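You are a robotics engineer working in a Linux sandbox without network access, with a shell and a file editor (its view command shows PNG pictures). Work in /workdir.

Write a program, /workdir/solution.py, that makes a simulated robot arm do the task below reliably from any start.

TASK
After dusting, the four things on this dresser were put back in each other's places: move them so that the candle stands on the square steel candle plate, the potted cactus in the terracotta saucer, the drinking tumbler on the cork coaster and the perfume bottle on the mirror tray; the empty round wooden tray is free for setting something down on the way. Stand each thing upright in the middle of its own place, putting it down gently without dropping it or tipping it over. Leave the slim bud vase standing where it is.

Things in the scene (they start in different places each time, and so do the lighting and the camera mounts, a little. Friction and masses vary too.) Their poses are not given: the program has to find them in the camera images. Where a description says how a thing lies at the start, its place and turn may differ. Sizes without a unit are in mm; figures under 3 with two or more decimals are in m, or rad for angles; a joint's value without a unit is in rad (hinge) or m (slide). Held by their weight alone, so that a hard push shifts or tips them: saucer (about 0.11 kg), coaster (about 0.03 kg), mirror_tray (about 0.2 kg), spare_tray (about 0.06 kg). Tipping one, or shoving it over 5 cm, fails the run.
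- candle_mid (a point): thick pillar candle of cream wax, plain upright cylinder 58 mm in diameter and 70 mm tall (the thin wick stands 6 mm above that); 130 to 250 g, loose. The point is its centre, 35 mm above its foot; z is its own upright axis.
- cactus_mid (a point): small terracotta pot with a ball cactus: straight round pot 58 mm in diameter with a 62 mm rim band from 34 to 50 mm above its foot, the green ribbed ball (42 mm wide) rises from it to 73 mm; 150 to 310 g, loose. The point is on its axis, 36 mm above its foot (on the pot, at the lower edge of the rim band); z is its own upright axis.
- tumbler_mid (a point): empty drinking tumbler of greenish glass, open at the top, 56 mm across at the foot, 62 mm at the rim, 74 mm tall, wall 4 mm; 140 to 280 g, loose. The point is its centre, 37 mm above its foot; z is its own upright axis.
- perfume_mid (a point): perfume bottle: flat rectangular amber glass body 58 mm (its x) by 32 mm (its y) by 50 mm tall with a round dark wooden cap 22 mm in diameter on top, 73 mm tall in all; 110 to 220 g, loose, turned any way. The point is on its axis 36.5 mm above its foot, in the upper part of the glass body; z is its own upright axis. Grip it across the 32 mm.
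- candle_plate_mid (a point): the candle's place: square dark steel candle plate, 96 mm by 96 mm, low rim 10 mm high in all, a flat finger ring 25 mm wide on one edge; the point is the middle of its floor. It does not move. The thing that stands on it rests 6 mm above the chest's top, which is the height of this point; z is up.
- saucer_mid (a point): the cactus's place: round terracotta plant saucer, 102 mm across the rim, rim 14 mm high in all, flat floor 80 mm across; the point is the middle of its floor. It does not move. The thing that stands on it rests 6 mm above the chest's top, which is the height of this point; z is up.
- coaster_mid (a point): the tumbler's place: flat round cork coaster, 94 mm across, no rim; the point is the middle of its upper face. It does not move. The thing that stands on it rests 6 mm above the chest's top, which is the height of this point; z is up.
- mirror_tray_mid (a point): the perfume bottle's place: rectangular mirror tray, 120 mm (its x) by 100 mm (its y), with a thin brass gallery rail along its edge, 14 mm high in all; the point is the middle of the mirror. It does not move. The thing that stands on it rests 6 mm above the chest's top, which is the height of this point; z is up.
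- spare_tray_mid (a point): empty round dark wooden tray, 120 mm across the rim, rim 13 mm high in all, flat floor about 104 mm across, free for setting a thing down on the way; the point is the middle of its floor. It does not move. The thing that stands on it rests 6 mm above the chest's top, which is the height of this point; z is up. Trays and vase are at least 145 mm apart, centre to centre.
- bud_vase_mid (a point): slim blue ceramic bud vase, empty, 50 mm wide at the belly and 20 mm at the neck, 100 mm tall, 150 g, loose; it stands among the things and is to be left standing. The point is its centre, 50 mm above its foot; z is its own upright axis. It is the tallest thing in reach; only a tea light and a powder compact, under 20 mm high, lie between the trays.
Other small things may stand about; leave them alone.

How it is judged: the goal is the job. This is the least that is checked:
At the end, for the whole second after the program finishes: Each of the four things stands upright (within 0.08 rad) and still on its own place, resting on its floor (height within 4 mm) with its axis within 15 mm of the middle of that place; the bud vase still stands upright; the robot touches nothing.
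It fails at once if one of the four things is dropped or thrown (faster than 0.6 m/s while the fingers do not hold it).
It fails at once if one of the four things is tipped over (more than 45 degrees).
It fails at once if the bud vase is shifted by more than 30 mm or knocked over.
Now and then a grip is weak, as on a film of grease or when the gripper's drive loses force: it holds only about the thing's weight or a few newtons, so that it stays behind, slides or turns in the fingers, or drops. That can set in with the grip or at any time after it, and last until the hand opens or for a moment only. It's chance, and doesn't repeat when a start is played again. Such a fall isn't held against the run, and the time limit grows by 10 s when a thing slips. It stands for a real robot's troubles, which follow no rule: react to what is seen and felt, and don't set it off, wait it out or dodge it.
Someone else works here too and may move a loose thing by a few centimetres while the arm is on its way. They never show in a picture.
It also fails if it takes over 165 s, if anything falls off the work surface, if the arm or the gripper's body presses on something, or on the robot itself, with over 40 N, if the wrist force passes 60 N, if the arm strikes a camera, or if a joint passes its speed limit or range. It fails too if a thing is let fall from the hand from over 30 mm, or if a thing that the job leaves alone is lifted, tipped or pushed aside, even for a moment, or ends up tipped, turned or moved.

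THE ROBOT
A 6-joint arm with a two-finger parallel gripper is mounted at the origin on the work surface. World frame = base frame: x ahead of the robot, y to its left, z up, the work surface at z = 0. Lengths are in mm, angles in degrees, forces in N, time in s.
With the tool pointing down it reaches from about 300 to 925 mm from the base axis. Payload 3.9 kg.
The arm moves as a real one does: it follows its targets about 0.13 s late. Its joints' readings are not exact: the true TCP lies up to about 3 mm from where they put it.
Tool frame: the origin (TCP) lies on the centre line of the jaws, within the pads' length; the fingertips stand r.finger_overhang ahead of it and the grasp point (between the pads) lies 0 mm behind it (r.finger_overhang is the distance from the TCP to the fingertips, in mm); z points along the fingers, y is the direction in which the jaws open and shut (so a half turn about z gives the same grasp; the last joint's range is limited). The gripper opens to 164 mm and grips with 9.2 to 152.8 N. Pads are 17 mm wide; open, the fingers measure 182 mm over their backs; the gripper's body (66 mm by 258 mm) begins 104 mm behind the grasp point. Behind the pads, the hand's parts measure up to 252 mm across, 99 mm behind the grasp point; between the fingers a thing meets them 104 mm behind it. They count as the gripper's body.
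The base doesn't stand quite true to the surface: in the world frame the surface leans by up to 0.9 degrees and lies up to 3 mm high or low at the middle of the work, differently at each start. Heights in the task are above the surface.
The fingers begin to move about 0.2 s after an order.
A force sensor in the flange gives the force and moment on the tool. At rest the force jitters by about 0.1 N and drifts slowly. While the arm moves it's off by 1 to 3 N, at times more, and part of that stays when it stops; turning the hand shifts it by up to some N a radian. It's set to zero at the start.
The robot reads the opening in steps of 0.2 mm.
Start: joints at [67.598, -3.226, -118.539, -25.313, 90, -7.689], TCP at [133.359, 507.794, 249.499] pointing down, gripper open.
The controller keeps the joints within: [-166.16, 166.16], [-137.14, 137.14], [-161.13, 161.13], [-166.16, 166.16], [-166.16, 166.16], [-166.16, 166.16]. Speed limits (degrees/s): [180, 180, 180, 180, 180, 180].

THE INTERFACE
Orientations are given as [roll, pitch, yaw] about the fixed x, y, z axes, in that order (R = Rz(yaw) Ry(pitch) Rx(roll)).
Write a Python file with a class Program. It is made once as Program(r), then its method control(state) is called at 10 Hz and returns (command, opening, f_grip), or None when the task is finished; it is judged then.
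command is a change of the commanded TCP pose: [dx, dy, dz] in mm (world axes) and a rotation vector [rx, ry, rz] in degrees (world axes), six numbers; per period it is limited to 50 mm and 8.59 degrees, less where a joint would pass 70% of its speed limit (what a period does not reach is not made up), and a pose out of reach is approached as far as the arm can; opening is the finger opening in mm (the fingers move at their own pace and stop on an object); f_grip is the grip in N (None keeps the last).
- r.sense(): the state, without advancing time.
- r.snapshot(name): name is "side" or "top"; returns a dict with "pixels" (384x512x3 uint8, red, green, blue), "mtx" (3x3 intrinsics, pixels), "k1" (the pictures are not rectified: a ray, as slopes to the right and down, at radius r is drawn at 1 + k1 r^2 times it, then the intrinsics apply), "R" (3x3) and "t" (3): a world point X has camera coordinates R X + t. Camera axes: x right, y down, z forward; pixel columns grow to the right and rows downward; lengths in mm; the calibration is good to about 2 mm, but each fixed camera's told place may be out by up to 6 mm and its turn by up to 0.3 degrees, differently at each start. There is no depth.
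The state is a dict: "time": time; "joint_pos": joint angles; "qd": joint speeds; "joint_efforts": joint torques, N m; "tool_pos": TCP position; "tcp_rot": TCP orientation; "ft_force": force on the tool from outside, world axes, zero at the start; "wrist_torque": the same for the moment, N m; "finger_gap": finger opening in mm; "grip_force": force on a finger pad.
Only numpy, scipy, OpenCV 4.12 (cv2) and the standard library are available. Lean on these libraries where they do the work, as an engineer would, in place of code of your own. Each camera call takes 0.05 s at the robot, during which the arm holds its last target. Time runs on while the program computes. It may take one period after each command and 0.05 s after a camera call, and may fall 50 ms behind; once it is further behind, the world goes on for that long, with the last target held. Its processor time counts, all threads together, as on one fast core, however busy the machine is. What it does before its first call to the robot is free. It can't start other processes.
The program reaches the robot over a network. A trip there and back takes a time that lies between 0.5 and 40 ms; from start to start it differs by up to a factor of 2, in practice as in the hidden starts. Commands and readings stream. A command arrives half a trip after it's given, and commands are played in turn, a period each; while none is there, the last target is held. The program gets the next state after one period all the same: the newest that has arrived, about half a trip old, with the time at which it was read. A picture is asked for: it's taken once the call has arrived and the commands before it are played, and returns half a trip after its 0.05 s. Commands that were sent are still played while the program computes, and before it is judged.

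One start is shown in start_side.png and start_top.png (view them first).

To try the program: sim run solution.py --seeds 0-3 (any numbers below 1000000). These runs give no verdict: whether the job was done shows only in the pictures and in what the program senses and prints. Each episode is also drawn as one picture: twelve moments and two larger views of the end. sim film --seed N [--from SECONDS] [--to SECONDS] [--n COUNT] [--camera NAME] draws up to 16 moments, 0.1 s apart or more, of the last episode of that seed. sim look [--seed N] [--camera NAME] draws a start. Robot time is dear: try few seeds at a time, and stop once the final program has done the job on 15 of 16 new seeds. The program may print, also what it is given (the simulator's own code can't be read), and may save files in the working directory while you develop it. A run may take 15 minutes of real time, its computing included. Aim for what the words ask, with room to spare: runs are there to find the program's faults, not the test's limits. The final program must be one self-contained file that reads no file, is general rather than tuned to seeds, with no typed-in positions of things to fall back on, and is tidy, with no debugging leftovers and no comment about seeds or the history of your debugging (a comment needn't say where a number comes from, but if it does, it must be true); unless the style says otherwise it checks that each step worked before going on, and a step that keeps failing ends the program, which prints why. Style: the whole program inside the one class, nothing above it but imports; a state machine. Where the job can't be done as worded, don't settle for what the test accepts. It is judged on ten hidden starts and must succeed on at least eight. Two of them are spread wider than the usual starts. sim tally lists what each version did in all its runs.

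View /workdir/start_side.png

View /workdir/start_top.png

```bash
cd /workdir; ls -la; sim --help; nproc; python3 -V
```

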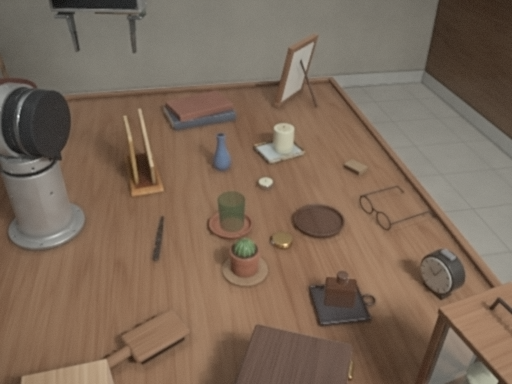

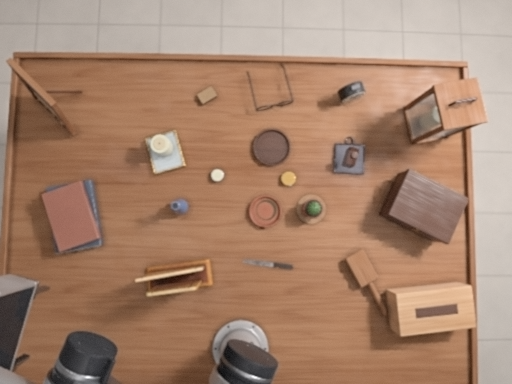

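```text
total 496
drwxr-xr-x  3 agent agent   4096 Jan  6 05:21 .
drwxr-xr-x 23 root  root    4096 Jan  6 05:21 ..
drwxr-xr-x  2 agent agent   4096 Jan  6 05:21 pics
-rw-r--r--  1 agent agent 246864 Jan  1  1970 start_side.png
-rw-r--r--  1 agent agent 241762 Jan  1  1970 start_top.png
usage: sim [-h] {run,look,film,tally} ...

positional arguments:
  {run,look,film,tally}

options:
  -h, --help            show this help message and exit
4
Python 3.13.15
```

```bash
cd /workdir; sim run --help; sim look --help; sim film --help; sim tally --help; for s in 0 1; do sim look --seed $s; done; ls pics
```

```text
usage: sim run [-h] [--seeds SEEDS] [--film] program

positional arguments:
  program

options:
  -h, --help     show this help message and exit
  --seeds SEEDS
  --film
usage: sim look [-h] [--seed SEED] [--camera CAMERA]

options:
  -h, --help       show this help message and exit
  --seed SEED
  --camera CAMERA
usage: sim film [-h] [--seed SEED] [--from START] [--to STOP] [--n N]
                [--camera CAMERA]

options:
  -h, --help       show this help message and exit
  --seed SEED
  --from START
  --to STOP
  --n N
  --camera CAMERA
usage: sim tally [-h] [program]

positional arguments:
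  program

options:
  -h, --help  show this help message and exit
picture: /workdir/pics/look_1.png
picture: /workdir/pics/look_2.png
look_1.png
look_2.png
```

```bash
cd /workdir; mkdir -p data; cat > cap.py <<'E'
import numpy as np, pickle, os, time
class Program:
    def __init__(s, r):
        s.r=r
    def control(s, st):
        r=s.r
        d={'st':st,'side':[r.snapshot('side') for _ in range(2)],'top':[r.snapshot('top') for _ in range(2)]}
        n=len([f for f in os.listdir('data') if f.startswith('cap')])
        pickle.dump(d,open('data/cap%d.pkl'%n,'wb'))
        if n==0:
            print(st, r.finger_overhang, [a for a in dir(r) if a[0]!='_'])
        for c in ('side','top'):
            q=d[c][0]; print(c,np.round(-np.array(q['R']).T@q['t']),q['k1'],np.round(q['mtx'],1).tolist(),np.round(q['R'],2).tolist(), list(q))
        return None
E
time sim run cap.py --seeds 0-3; ls data pics
```

View /workdir/pics/look_1.png

```text
seed 0: ran (1.52 s)
  peaks (forces smoothed over 0.04 s; joint_speed as a share of its limit): {'wrist_N': 0.03, 'joint_speed': 0.0}
  printed:
    side [ 332. -964.  695.] -0.05732208747511818 [[483.1, 0.0, 250.7], [0.0, 483.1, 190.9], [0.0, 0.0, 1.0]] [[0.98, -0.18, 0.01], [-0.09, -0.54, -0.83], [0.15, 0.82, -0.55]] ['pixels', 'mtx', 'k1', 'R', 't']
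    top [ 382.  -37. 1201.] -0.03807236072538177 [[382.2, 0.0, 254.0], [0.0, 382.2, 190.4], [0.0, 0.0, 1.0]] [[-0.01, -1.0, -0.01], [-0.99, 0.01, -0.11], [0.11, 0.01, -0.99]] ['pixels', 'mtx', 'k1', 'R', 't']
seed 1: ran (1.52 s)
  peaks (forces smoothed over 0.04 s; joint_speed as a share of its limit): {'wrist_N': 0.05, 'joint_speed': 0.0}
  printed:
    {'time': 0.0, 'joint_pos': array([  67.59817422,   -3.22086493, -118.57579174,  -25.29043401,
             90.00113137,   -7.68811416]), 'qd': array([-0.02353651, -0.01791019, -0.06246517, -0.02411245,  0.09650107,
            0.06235759]), 'joint_efforts': array([-3.03883601e-01, -3.11483194e+01,  2.96138900e+01, -7.84945612e+00,
            2.38050843e-03,  4.89038000e-02]), 'tool_pos': array([133.19472748, 507.42307272, 249.01911388]), 'tcp_rot': array([-1.79990251e+02,  6.37617127e-02,  7.52862932e+01]), 'ft_force': array([0., 0., 0.]), 'wrist_torque': array([0.00870756, 0.0058047 , 0.0032811 ]), 'grip_force': 0.0, 'finger_gap': 164.052} 11.0 ['PlanningError', 'finger_overhang', 'sense', 'snapshot']
    side [ 340. -943.  717.] -0.05732208747511818 [[483.1, 0.0, 250.7], [0.0, 483.1, 190.9], [0.0, 0.0, 1.0]] [[0.98, -0.2, -0.04], [-0.14, -0.56, -0.82], [0.14, 0.81, -0.57]] ['pixels', 'mtx', 'k1', 'R', 't']
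    top [ 379.  -16. 1221.] -0.03807236072538177 [[382.2, 0.0, 254.0], [0.0, 382.2, 190.4], [0.0, 0.0, 1.0]] [[-0.02, -1.0, -0.0], [-0.99, 0.02, -0.1], [0.1, -0.0, -0.99]] ['pixels', 'mtx', 'k1', 'R', 't']
seed 2: ran (1.52 s)
  peaks (forces smoothed over 0.04 s; joint_speed as a share of its limit): {'wrist_N': 0.04, 'joint_speed': 0.0}
  printed:
    side [ 326. -947.  726.] -0.05732208747511818 [[483.1, 0.0, 250.7], [0.0, 483.1, 190.9], [0.0, 0.0, 1.0]] [[0.98, -0.19, 0.01], [-0.1, -0.57, -0.81], [0.16, 0.8, -0.58]] ['pixels', 'mtx', 'k1', 'R', 't']
    top [ 372.  -12. 1224.] -0.03807236072538177 [[382.2, 0.0, 254.0], [0.0, 382.2, 190.4], [0.0, 0.0, 1.0]] [[0.01, -1.0, 0.02], [-0.99, -0.02, -0.11], [0.11, -0.01, -0.99]] ['pixels', 'mtx', 'k1', 'R', 't']
seed 3: ran (1.52 s)
  peaks (forces smoothed over 0.04 s; joint_speed as a share of its limit): {'wrist_N': 0.03, 'joint_speed': 0.0}
  printed:
    side [ 301. -937.  692.] -0.05732208747511818 [[483.1, 0.0, 250.7], [0.0, 483.1, 190.9], [0.0, 0.0, 1.0]] [[0.98, -0.19, 0.02], [-0.09, -0.55, -0.83], [0.17, 0.81, -0.56]] ['pixels', 'mtx', 'k1', 'R', 't']
    top [ 370.  -22. 1222.] -0.03807236072538177 [[382.2, 0.0, 254.0], [0.0, 382.2, 190.4], [0.0, 0.0, 1.0]] [[0.02, -1.0, -0.01], [-1.0, -0.02, -0.1], [0.09, 0.01, -1.0]] ['pixels', 'mtx', 'k1', 'R', 't']
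4 run
data:
cap0.pkl
cap1.pkl
cap2.pkl
cap3.pkl

pics:
look_1.png
look_2.png

real	0m4.096s
user	0m0.021s
sys	0m0.008s
```

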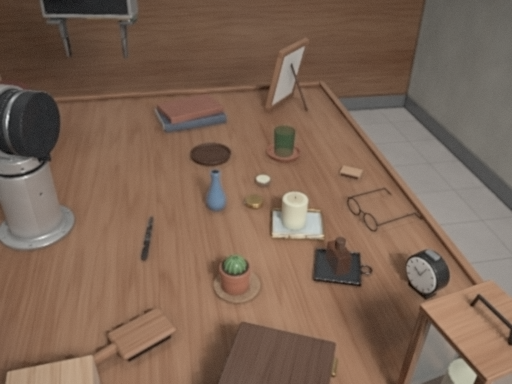

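```bash
cd /workdir; rm data/*; cat > cap.py <<'E'
import numpy as np, pickle
class Program:
    def __init__(s, r):
        s.r=r
    def control(s, st):
        r=s.r
        d={'st':st,'side':[r.snapshot('side') for _ in range(2)],'top':[r.snapshot('top') for _ in range(2)]}
        key='%.3f'%d['top'][0]['t'][0]
        pickle.dump(d,open('data/k%s.pkl'%key,'wb'))
        print('KEY',key)
        return None
E
sim run cap.py --seeds 0-23 > cap.log; python3 - <<'E'
import re,os
t=open('cap.log').read()
for s,k in re.findall(r'seed (\d+):.*?KEY (\S+)',t,re.S): os.rename(f'data/k{k}.pkl',f'data/s{s}.pkl')
E
cat > mont.py <<'E'
import pickle,cv2,numpy as np,sys
for c,box in (('top',(130,100,400,270)),('side',(150,100,420,340))):
  for part in range(2):
    ims=[]
    for s in range(part*12,part*12+12):
        d=pickle.load(open(f'data/s{s}.pkl','rb'))
        im=d[c][0]['pixels'][box[1]:box[3],box[0]:box[2],::-1]
        im=cv2.resize(im,None,fx=2,fy=2,interpolation=cv2.INTER_CUBIC)
        cv2.putText(im,str(s),(5,20),0,.7,(255,255,255),2)
        ims.append(im)
    n=3 if c=='top' else 4
    cv2.imwrite(f'm_{c}{part}.png',np.vstack([np.hstack(ims[i:i+n]) for i in range(0,12,n)]))
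E
python3 mont.py
```

View /workdir/m_top0.png

View /workdir/m_side0.png

View /workdir/m_top1.png

View /workdir/m_side1.png

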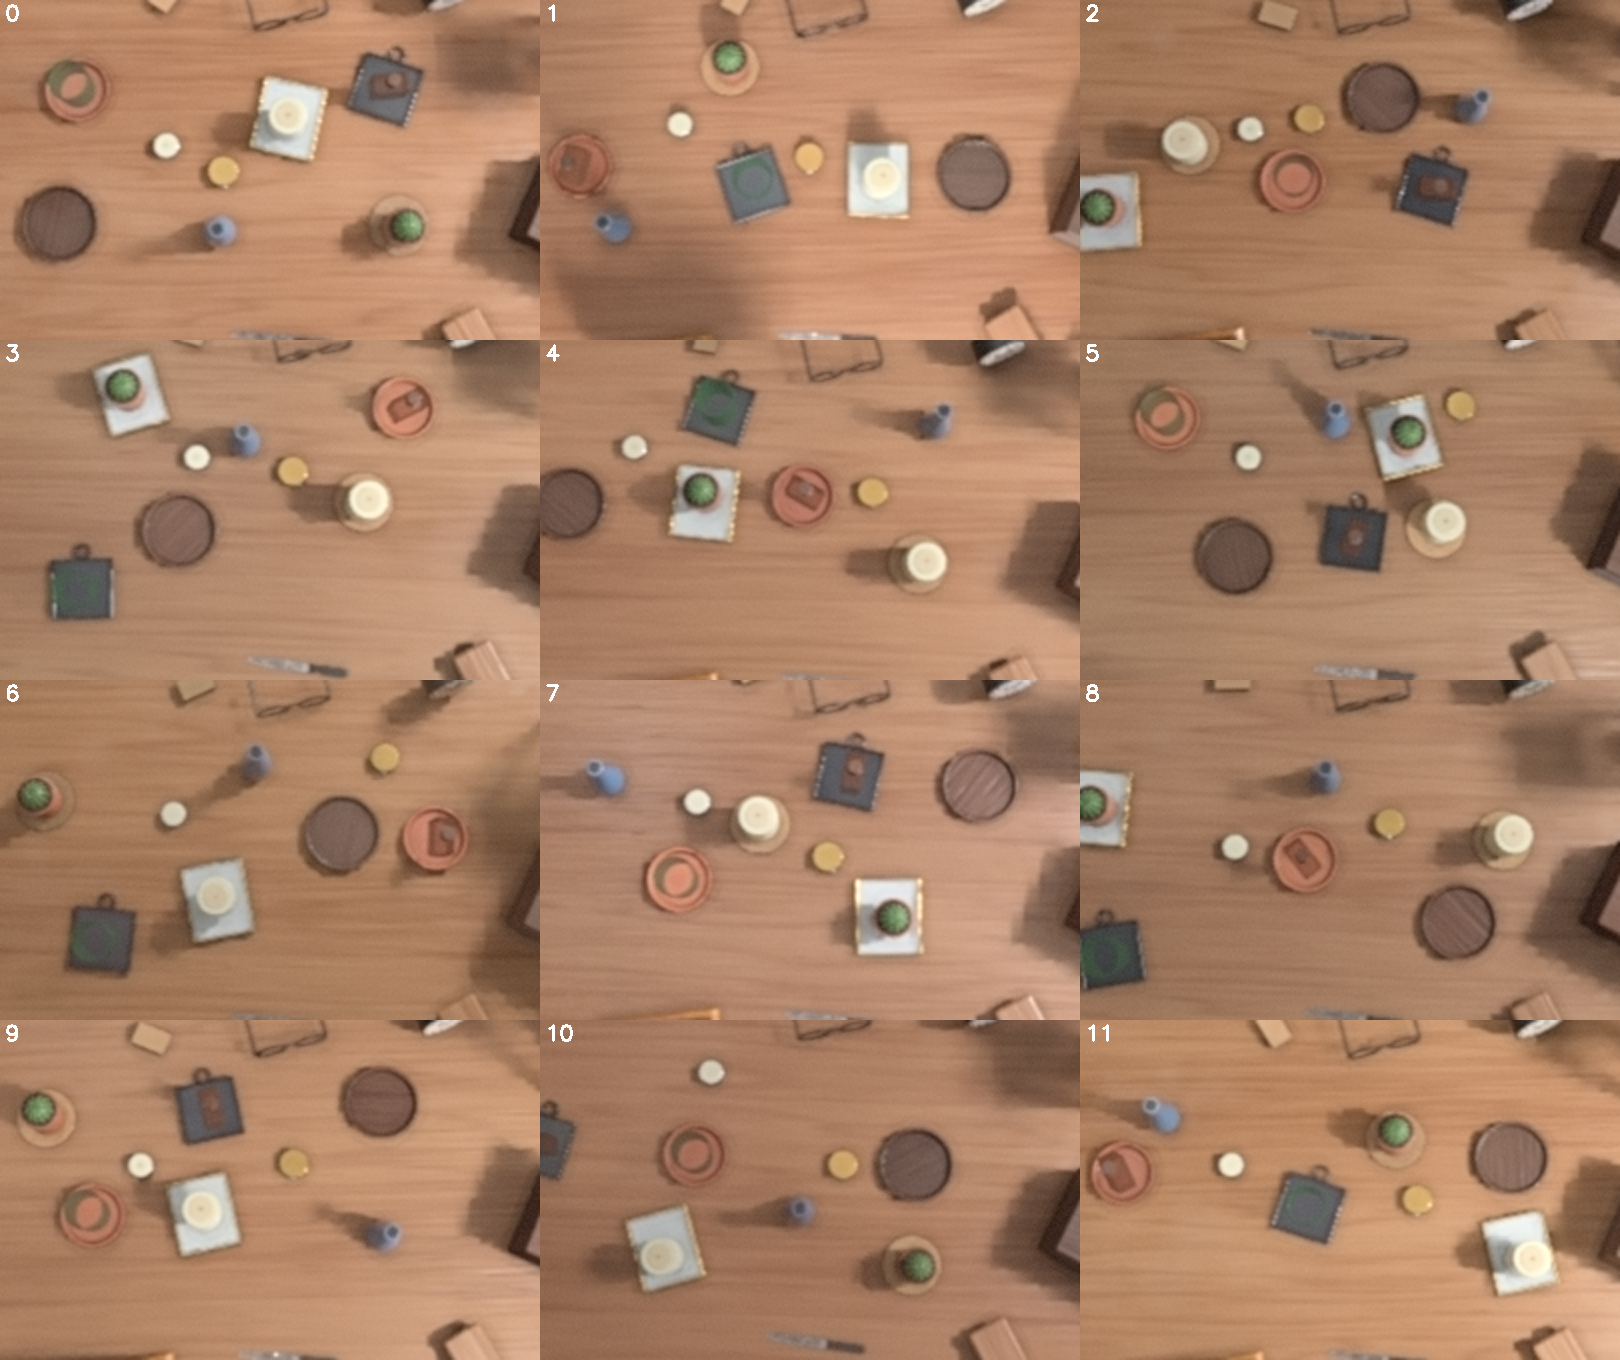

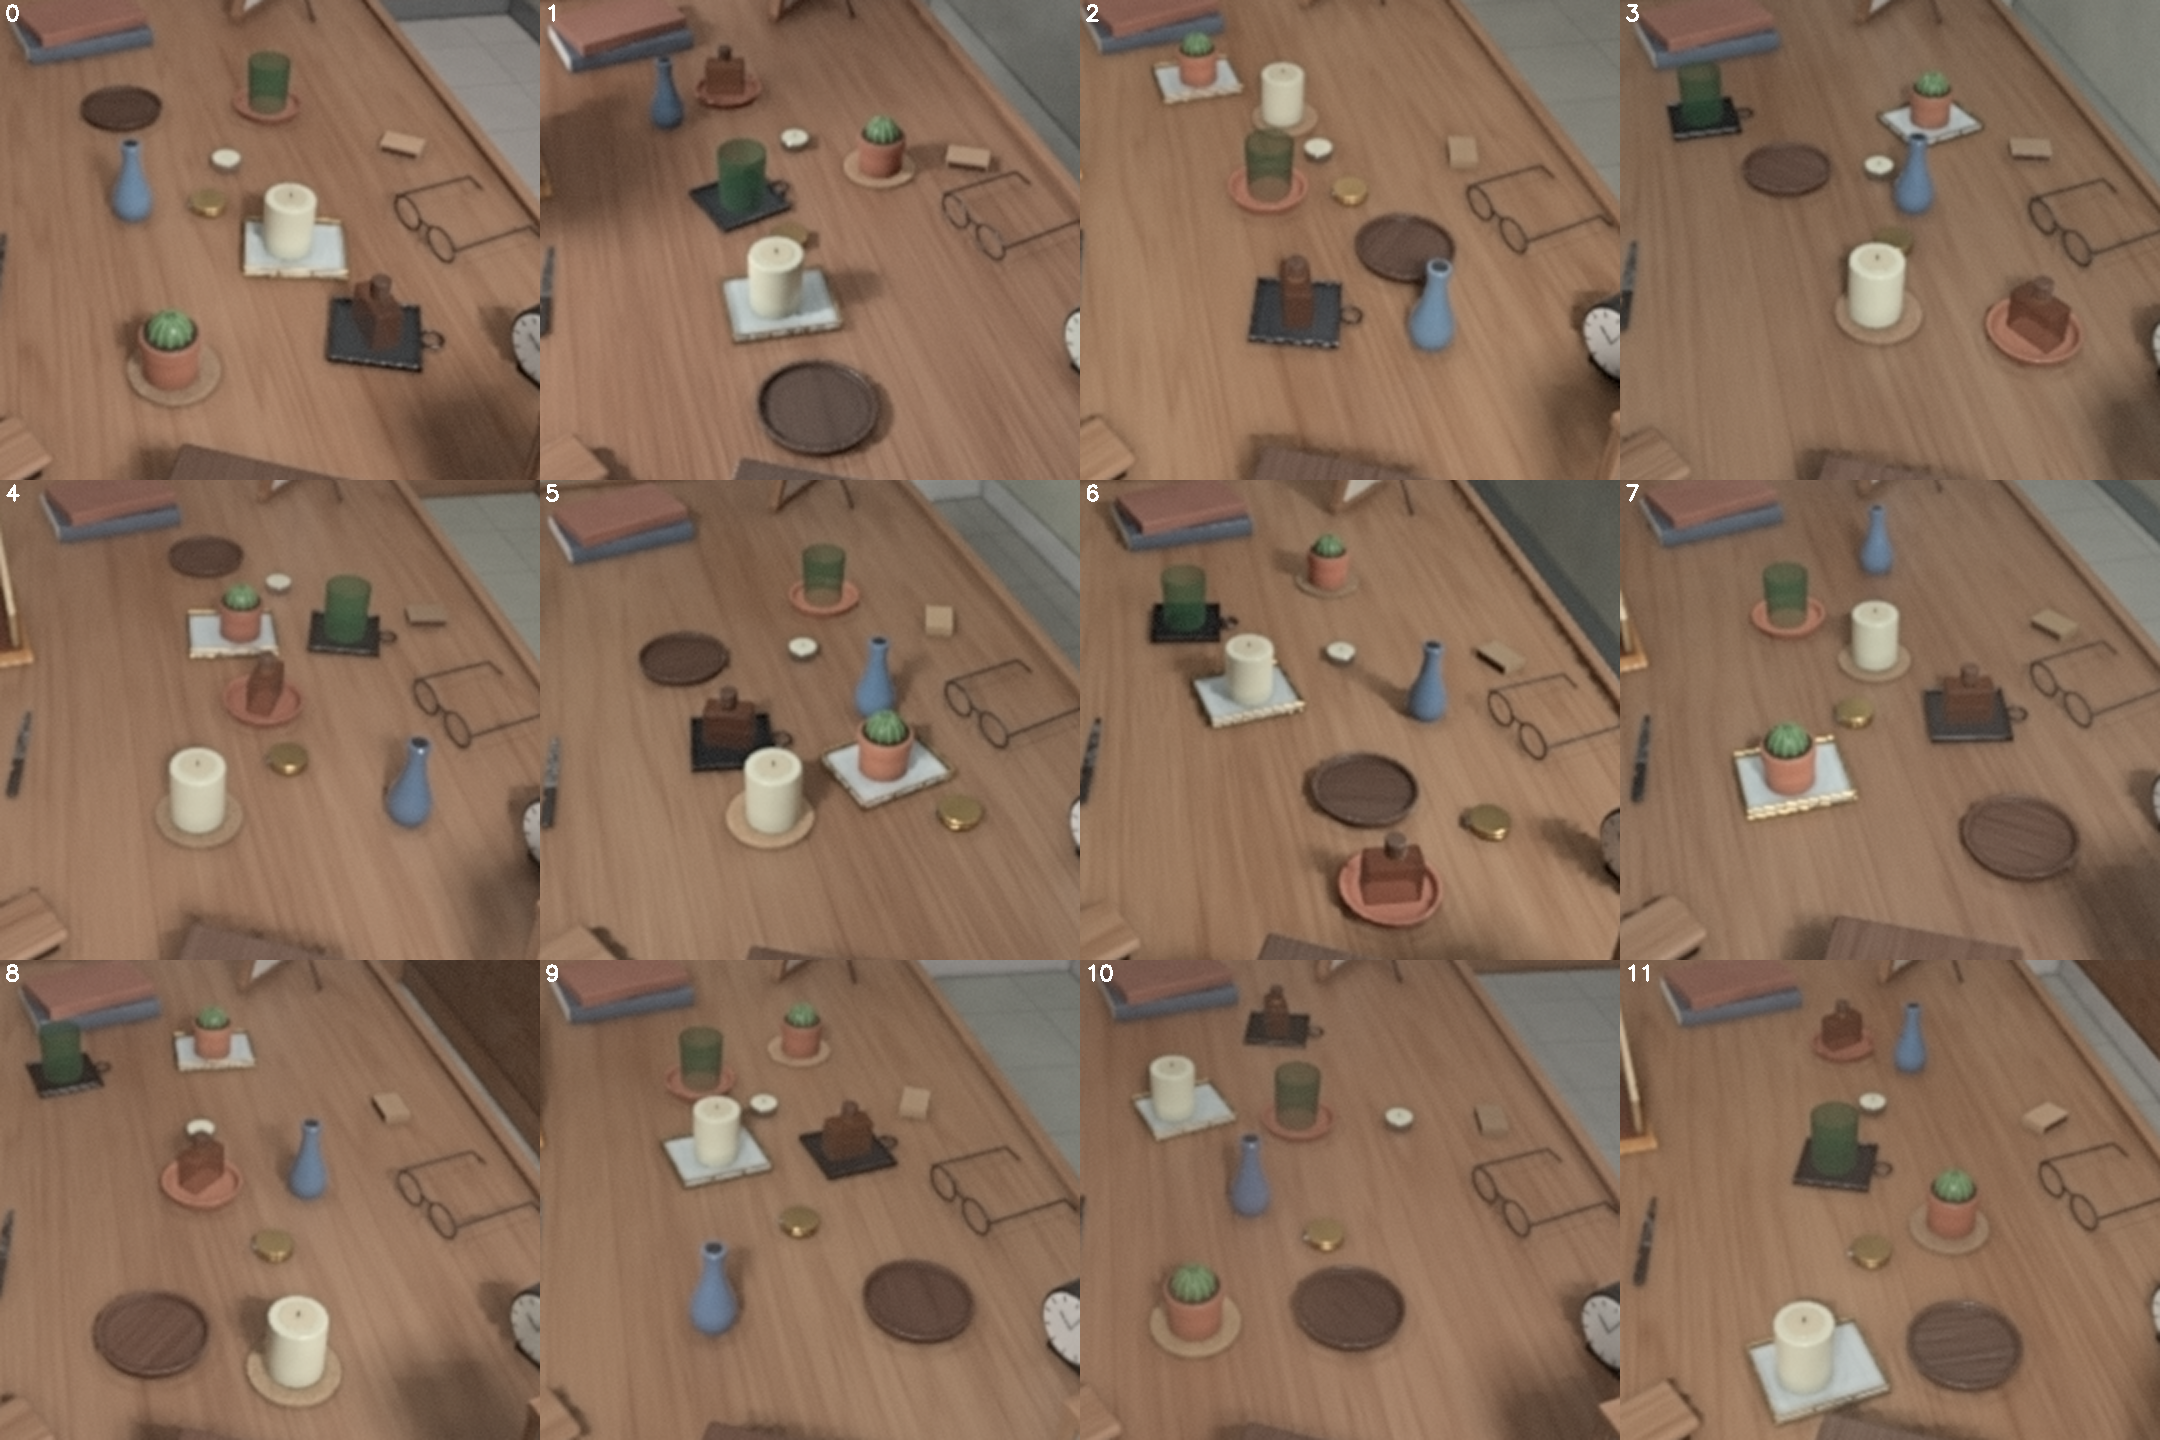

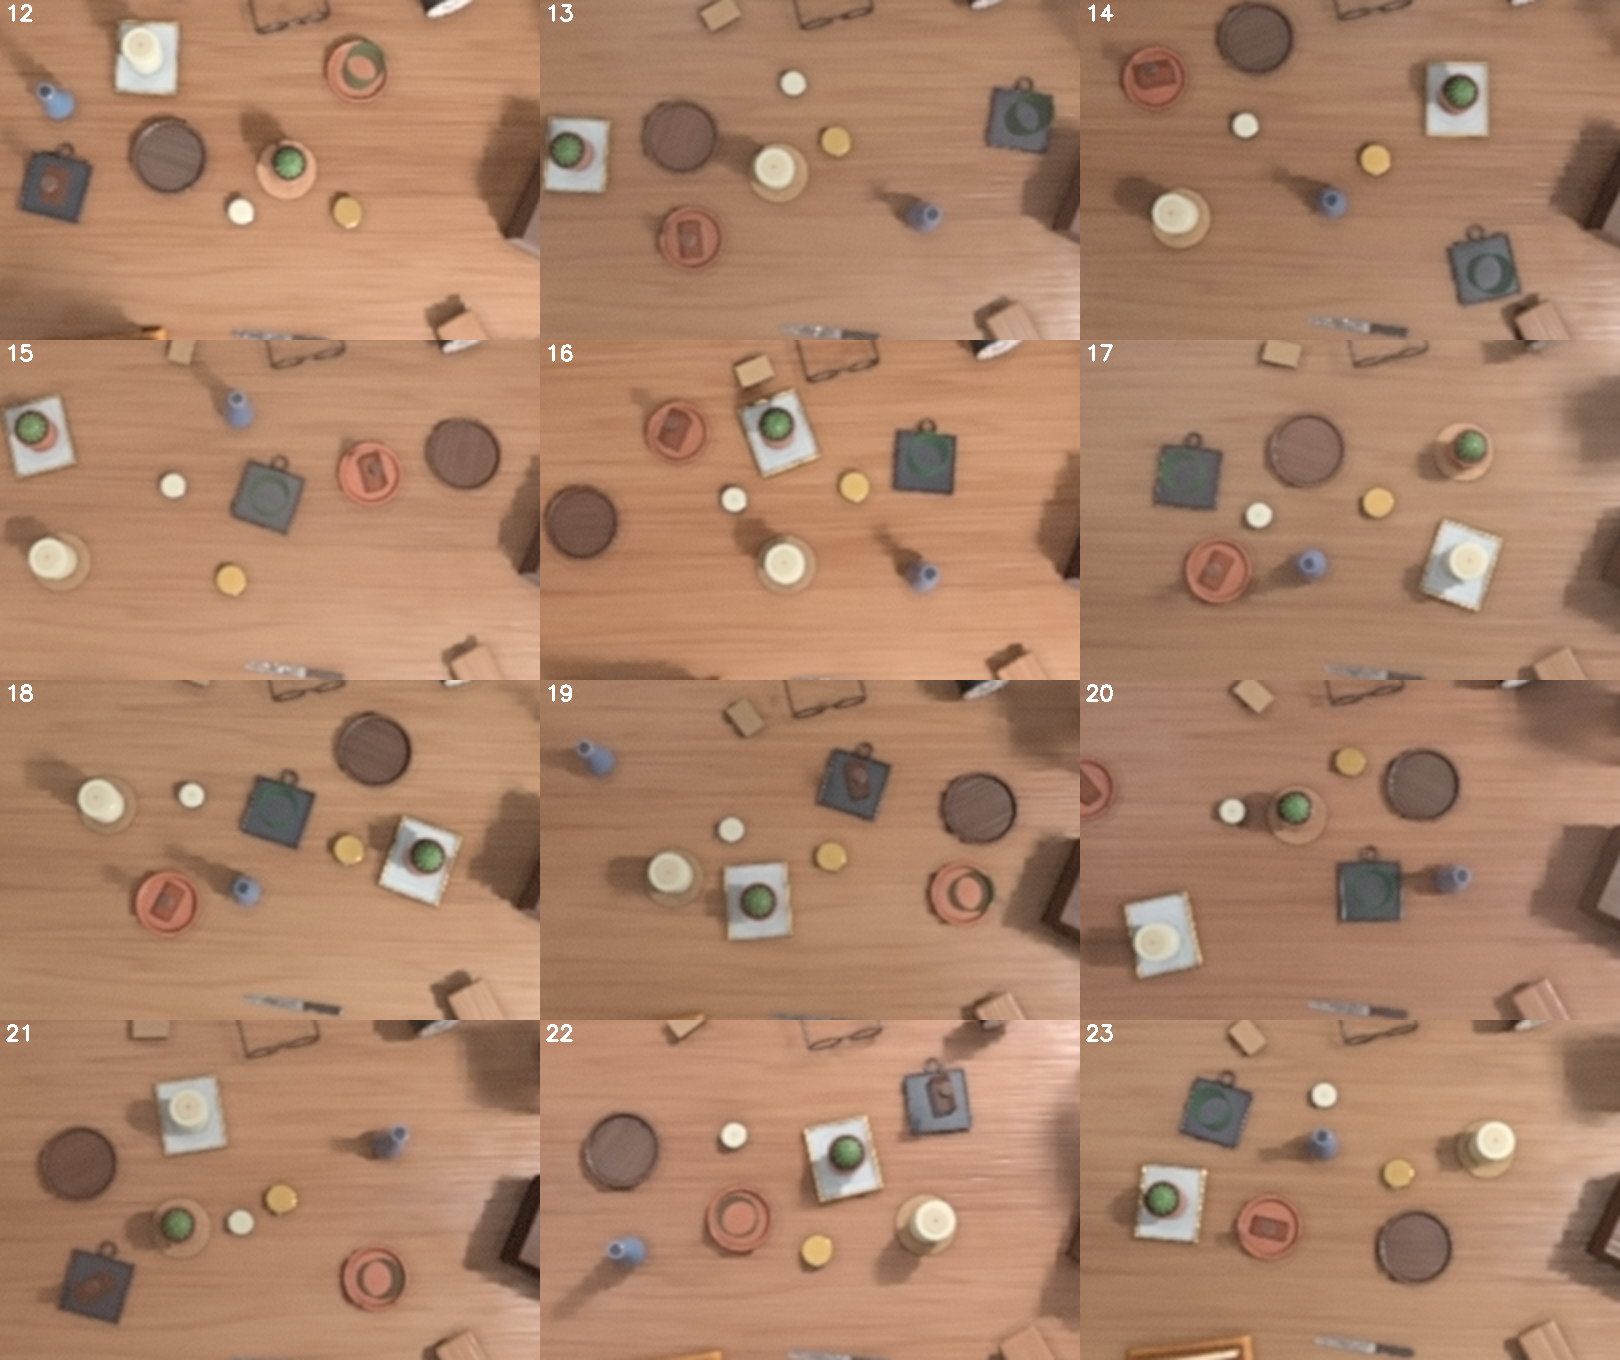

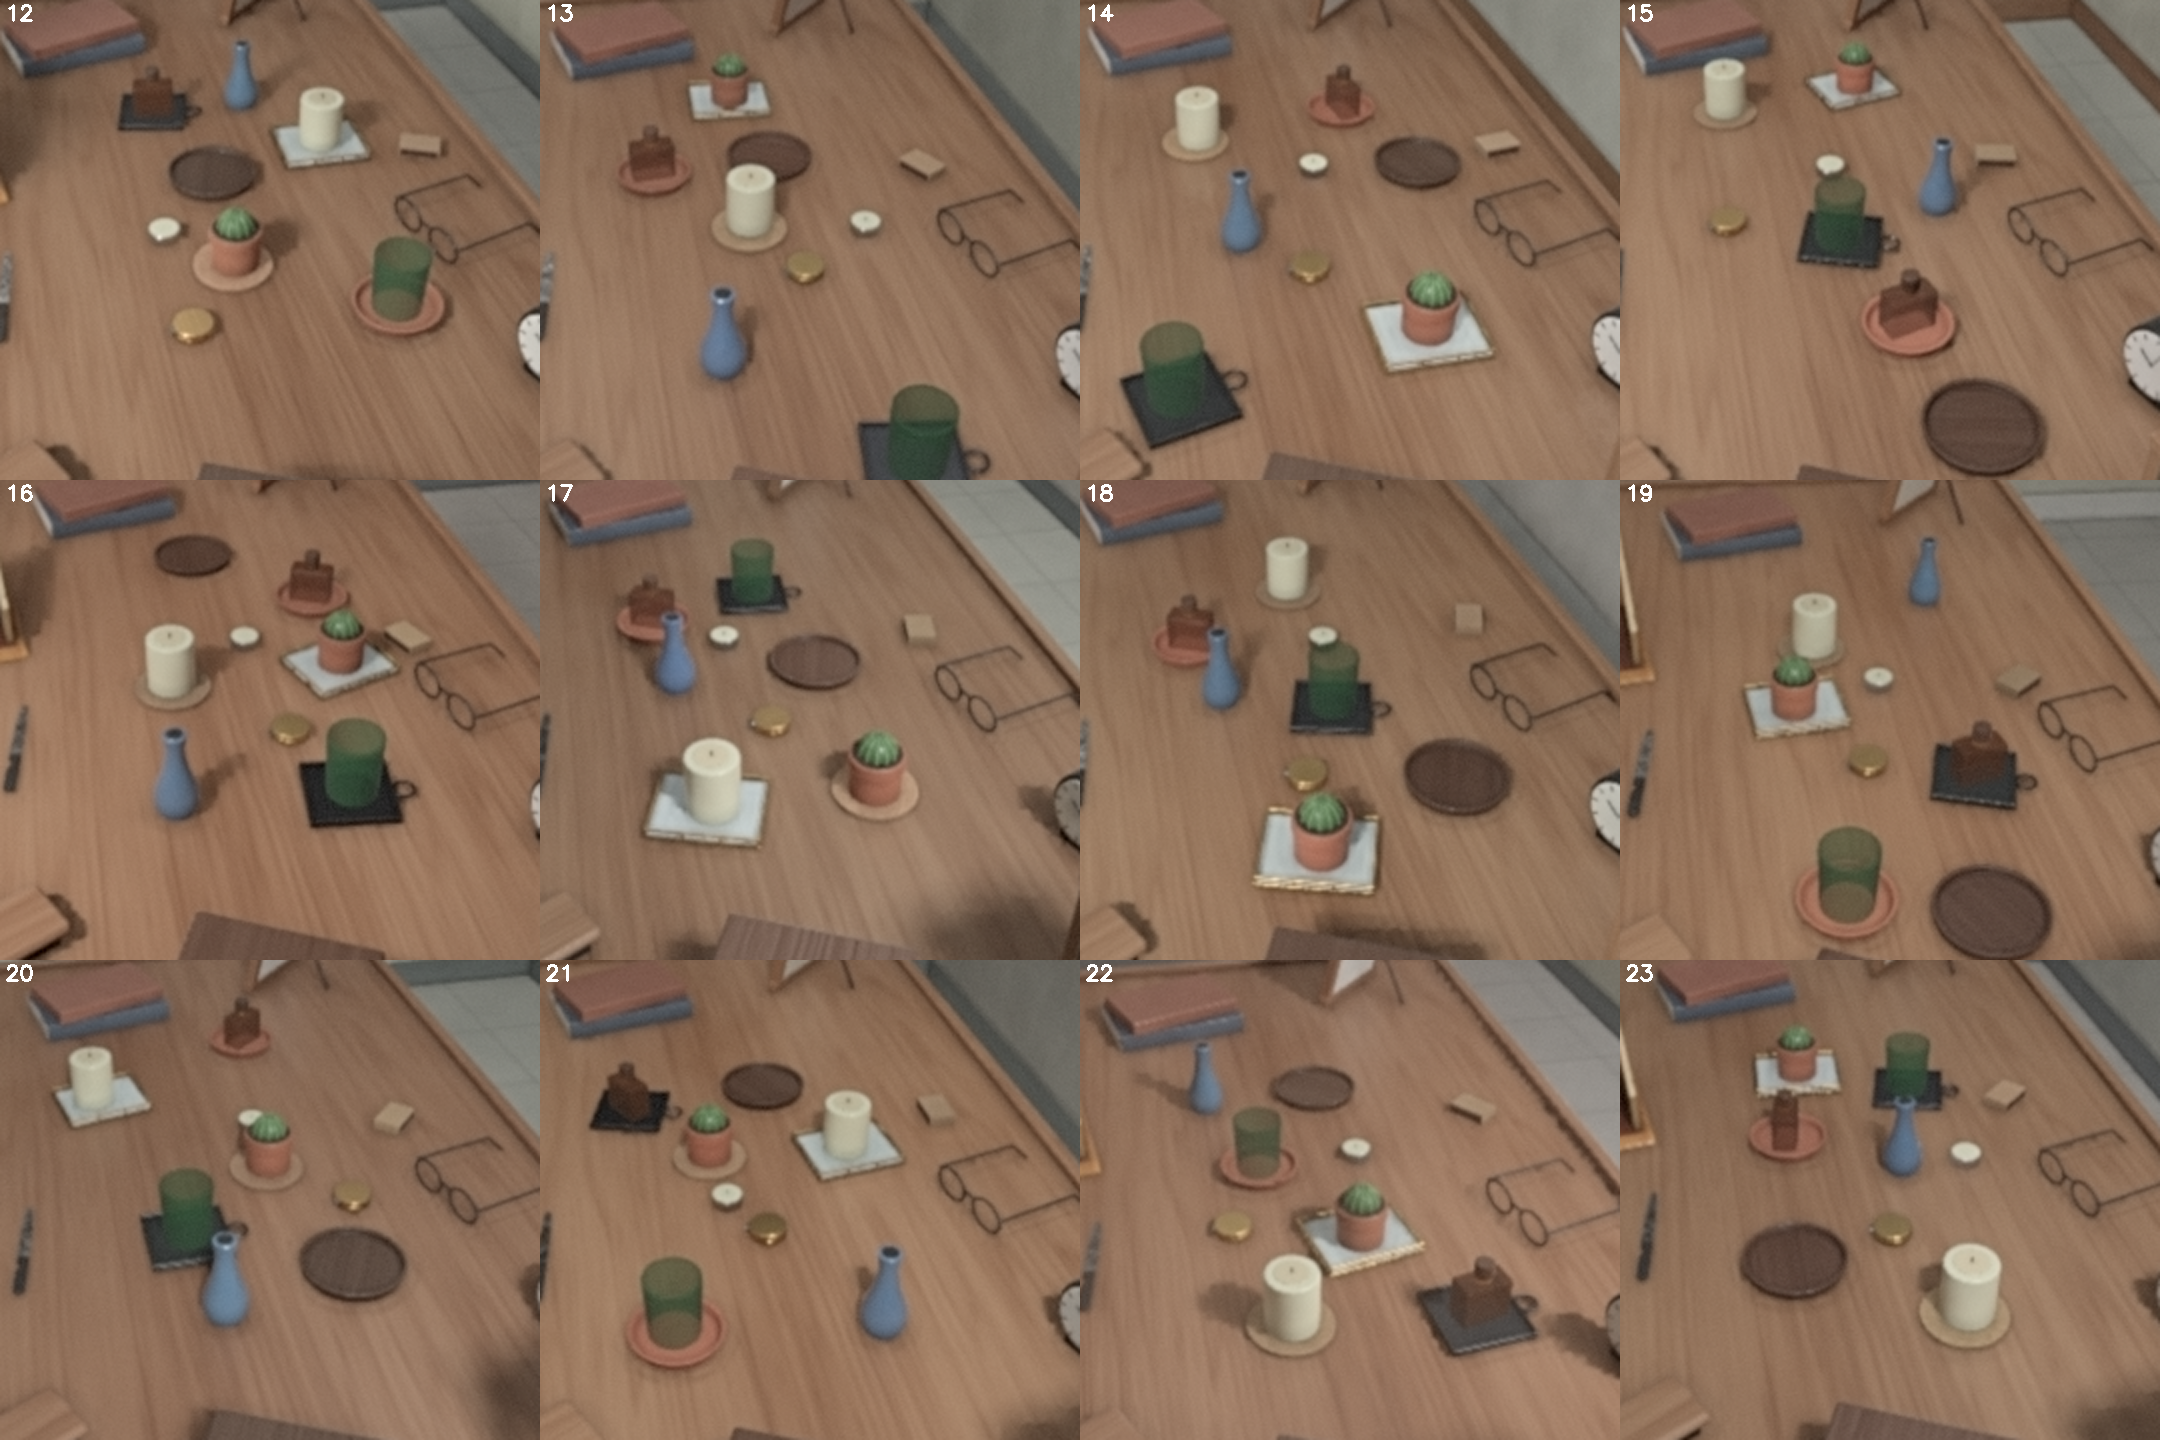

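```bash
cd /workdir; cat > z.py <<'E'
import pickle,cv2,numpy as np
o=[]
for s,c,b in ((0,'side',(180,110,390,310)),(0,'top',(135,105,345,245)),(4,'side',(200,115,410,315)),(4,'top',(135,105,345,245))):
    d=pickle.load(open(f'data/s{s}.pkl','rb'))
    im=d[c][0]['pixels'][b[1]:b[3],b[0]:b[2],::-1]
    o.append(cv2.resize(im,None,fx=4.5,fy=4.5,interpolation=cv2.INTER_CUBIC))
    print(np.std(d[c][0]['pixels'].astype(float)-d[c][1]['pixels'])/1.414)
cv2.imwrite('z.png',np.hstack([np.vstack(o[:2]),np.vstack(o[2:])]))
E
python3 z.py
```

View /workdir/z.png

```text
1.5965459870891363
1.2456083888251241
1.5985536097829847
1.3309618648999724
```

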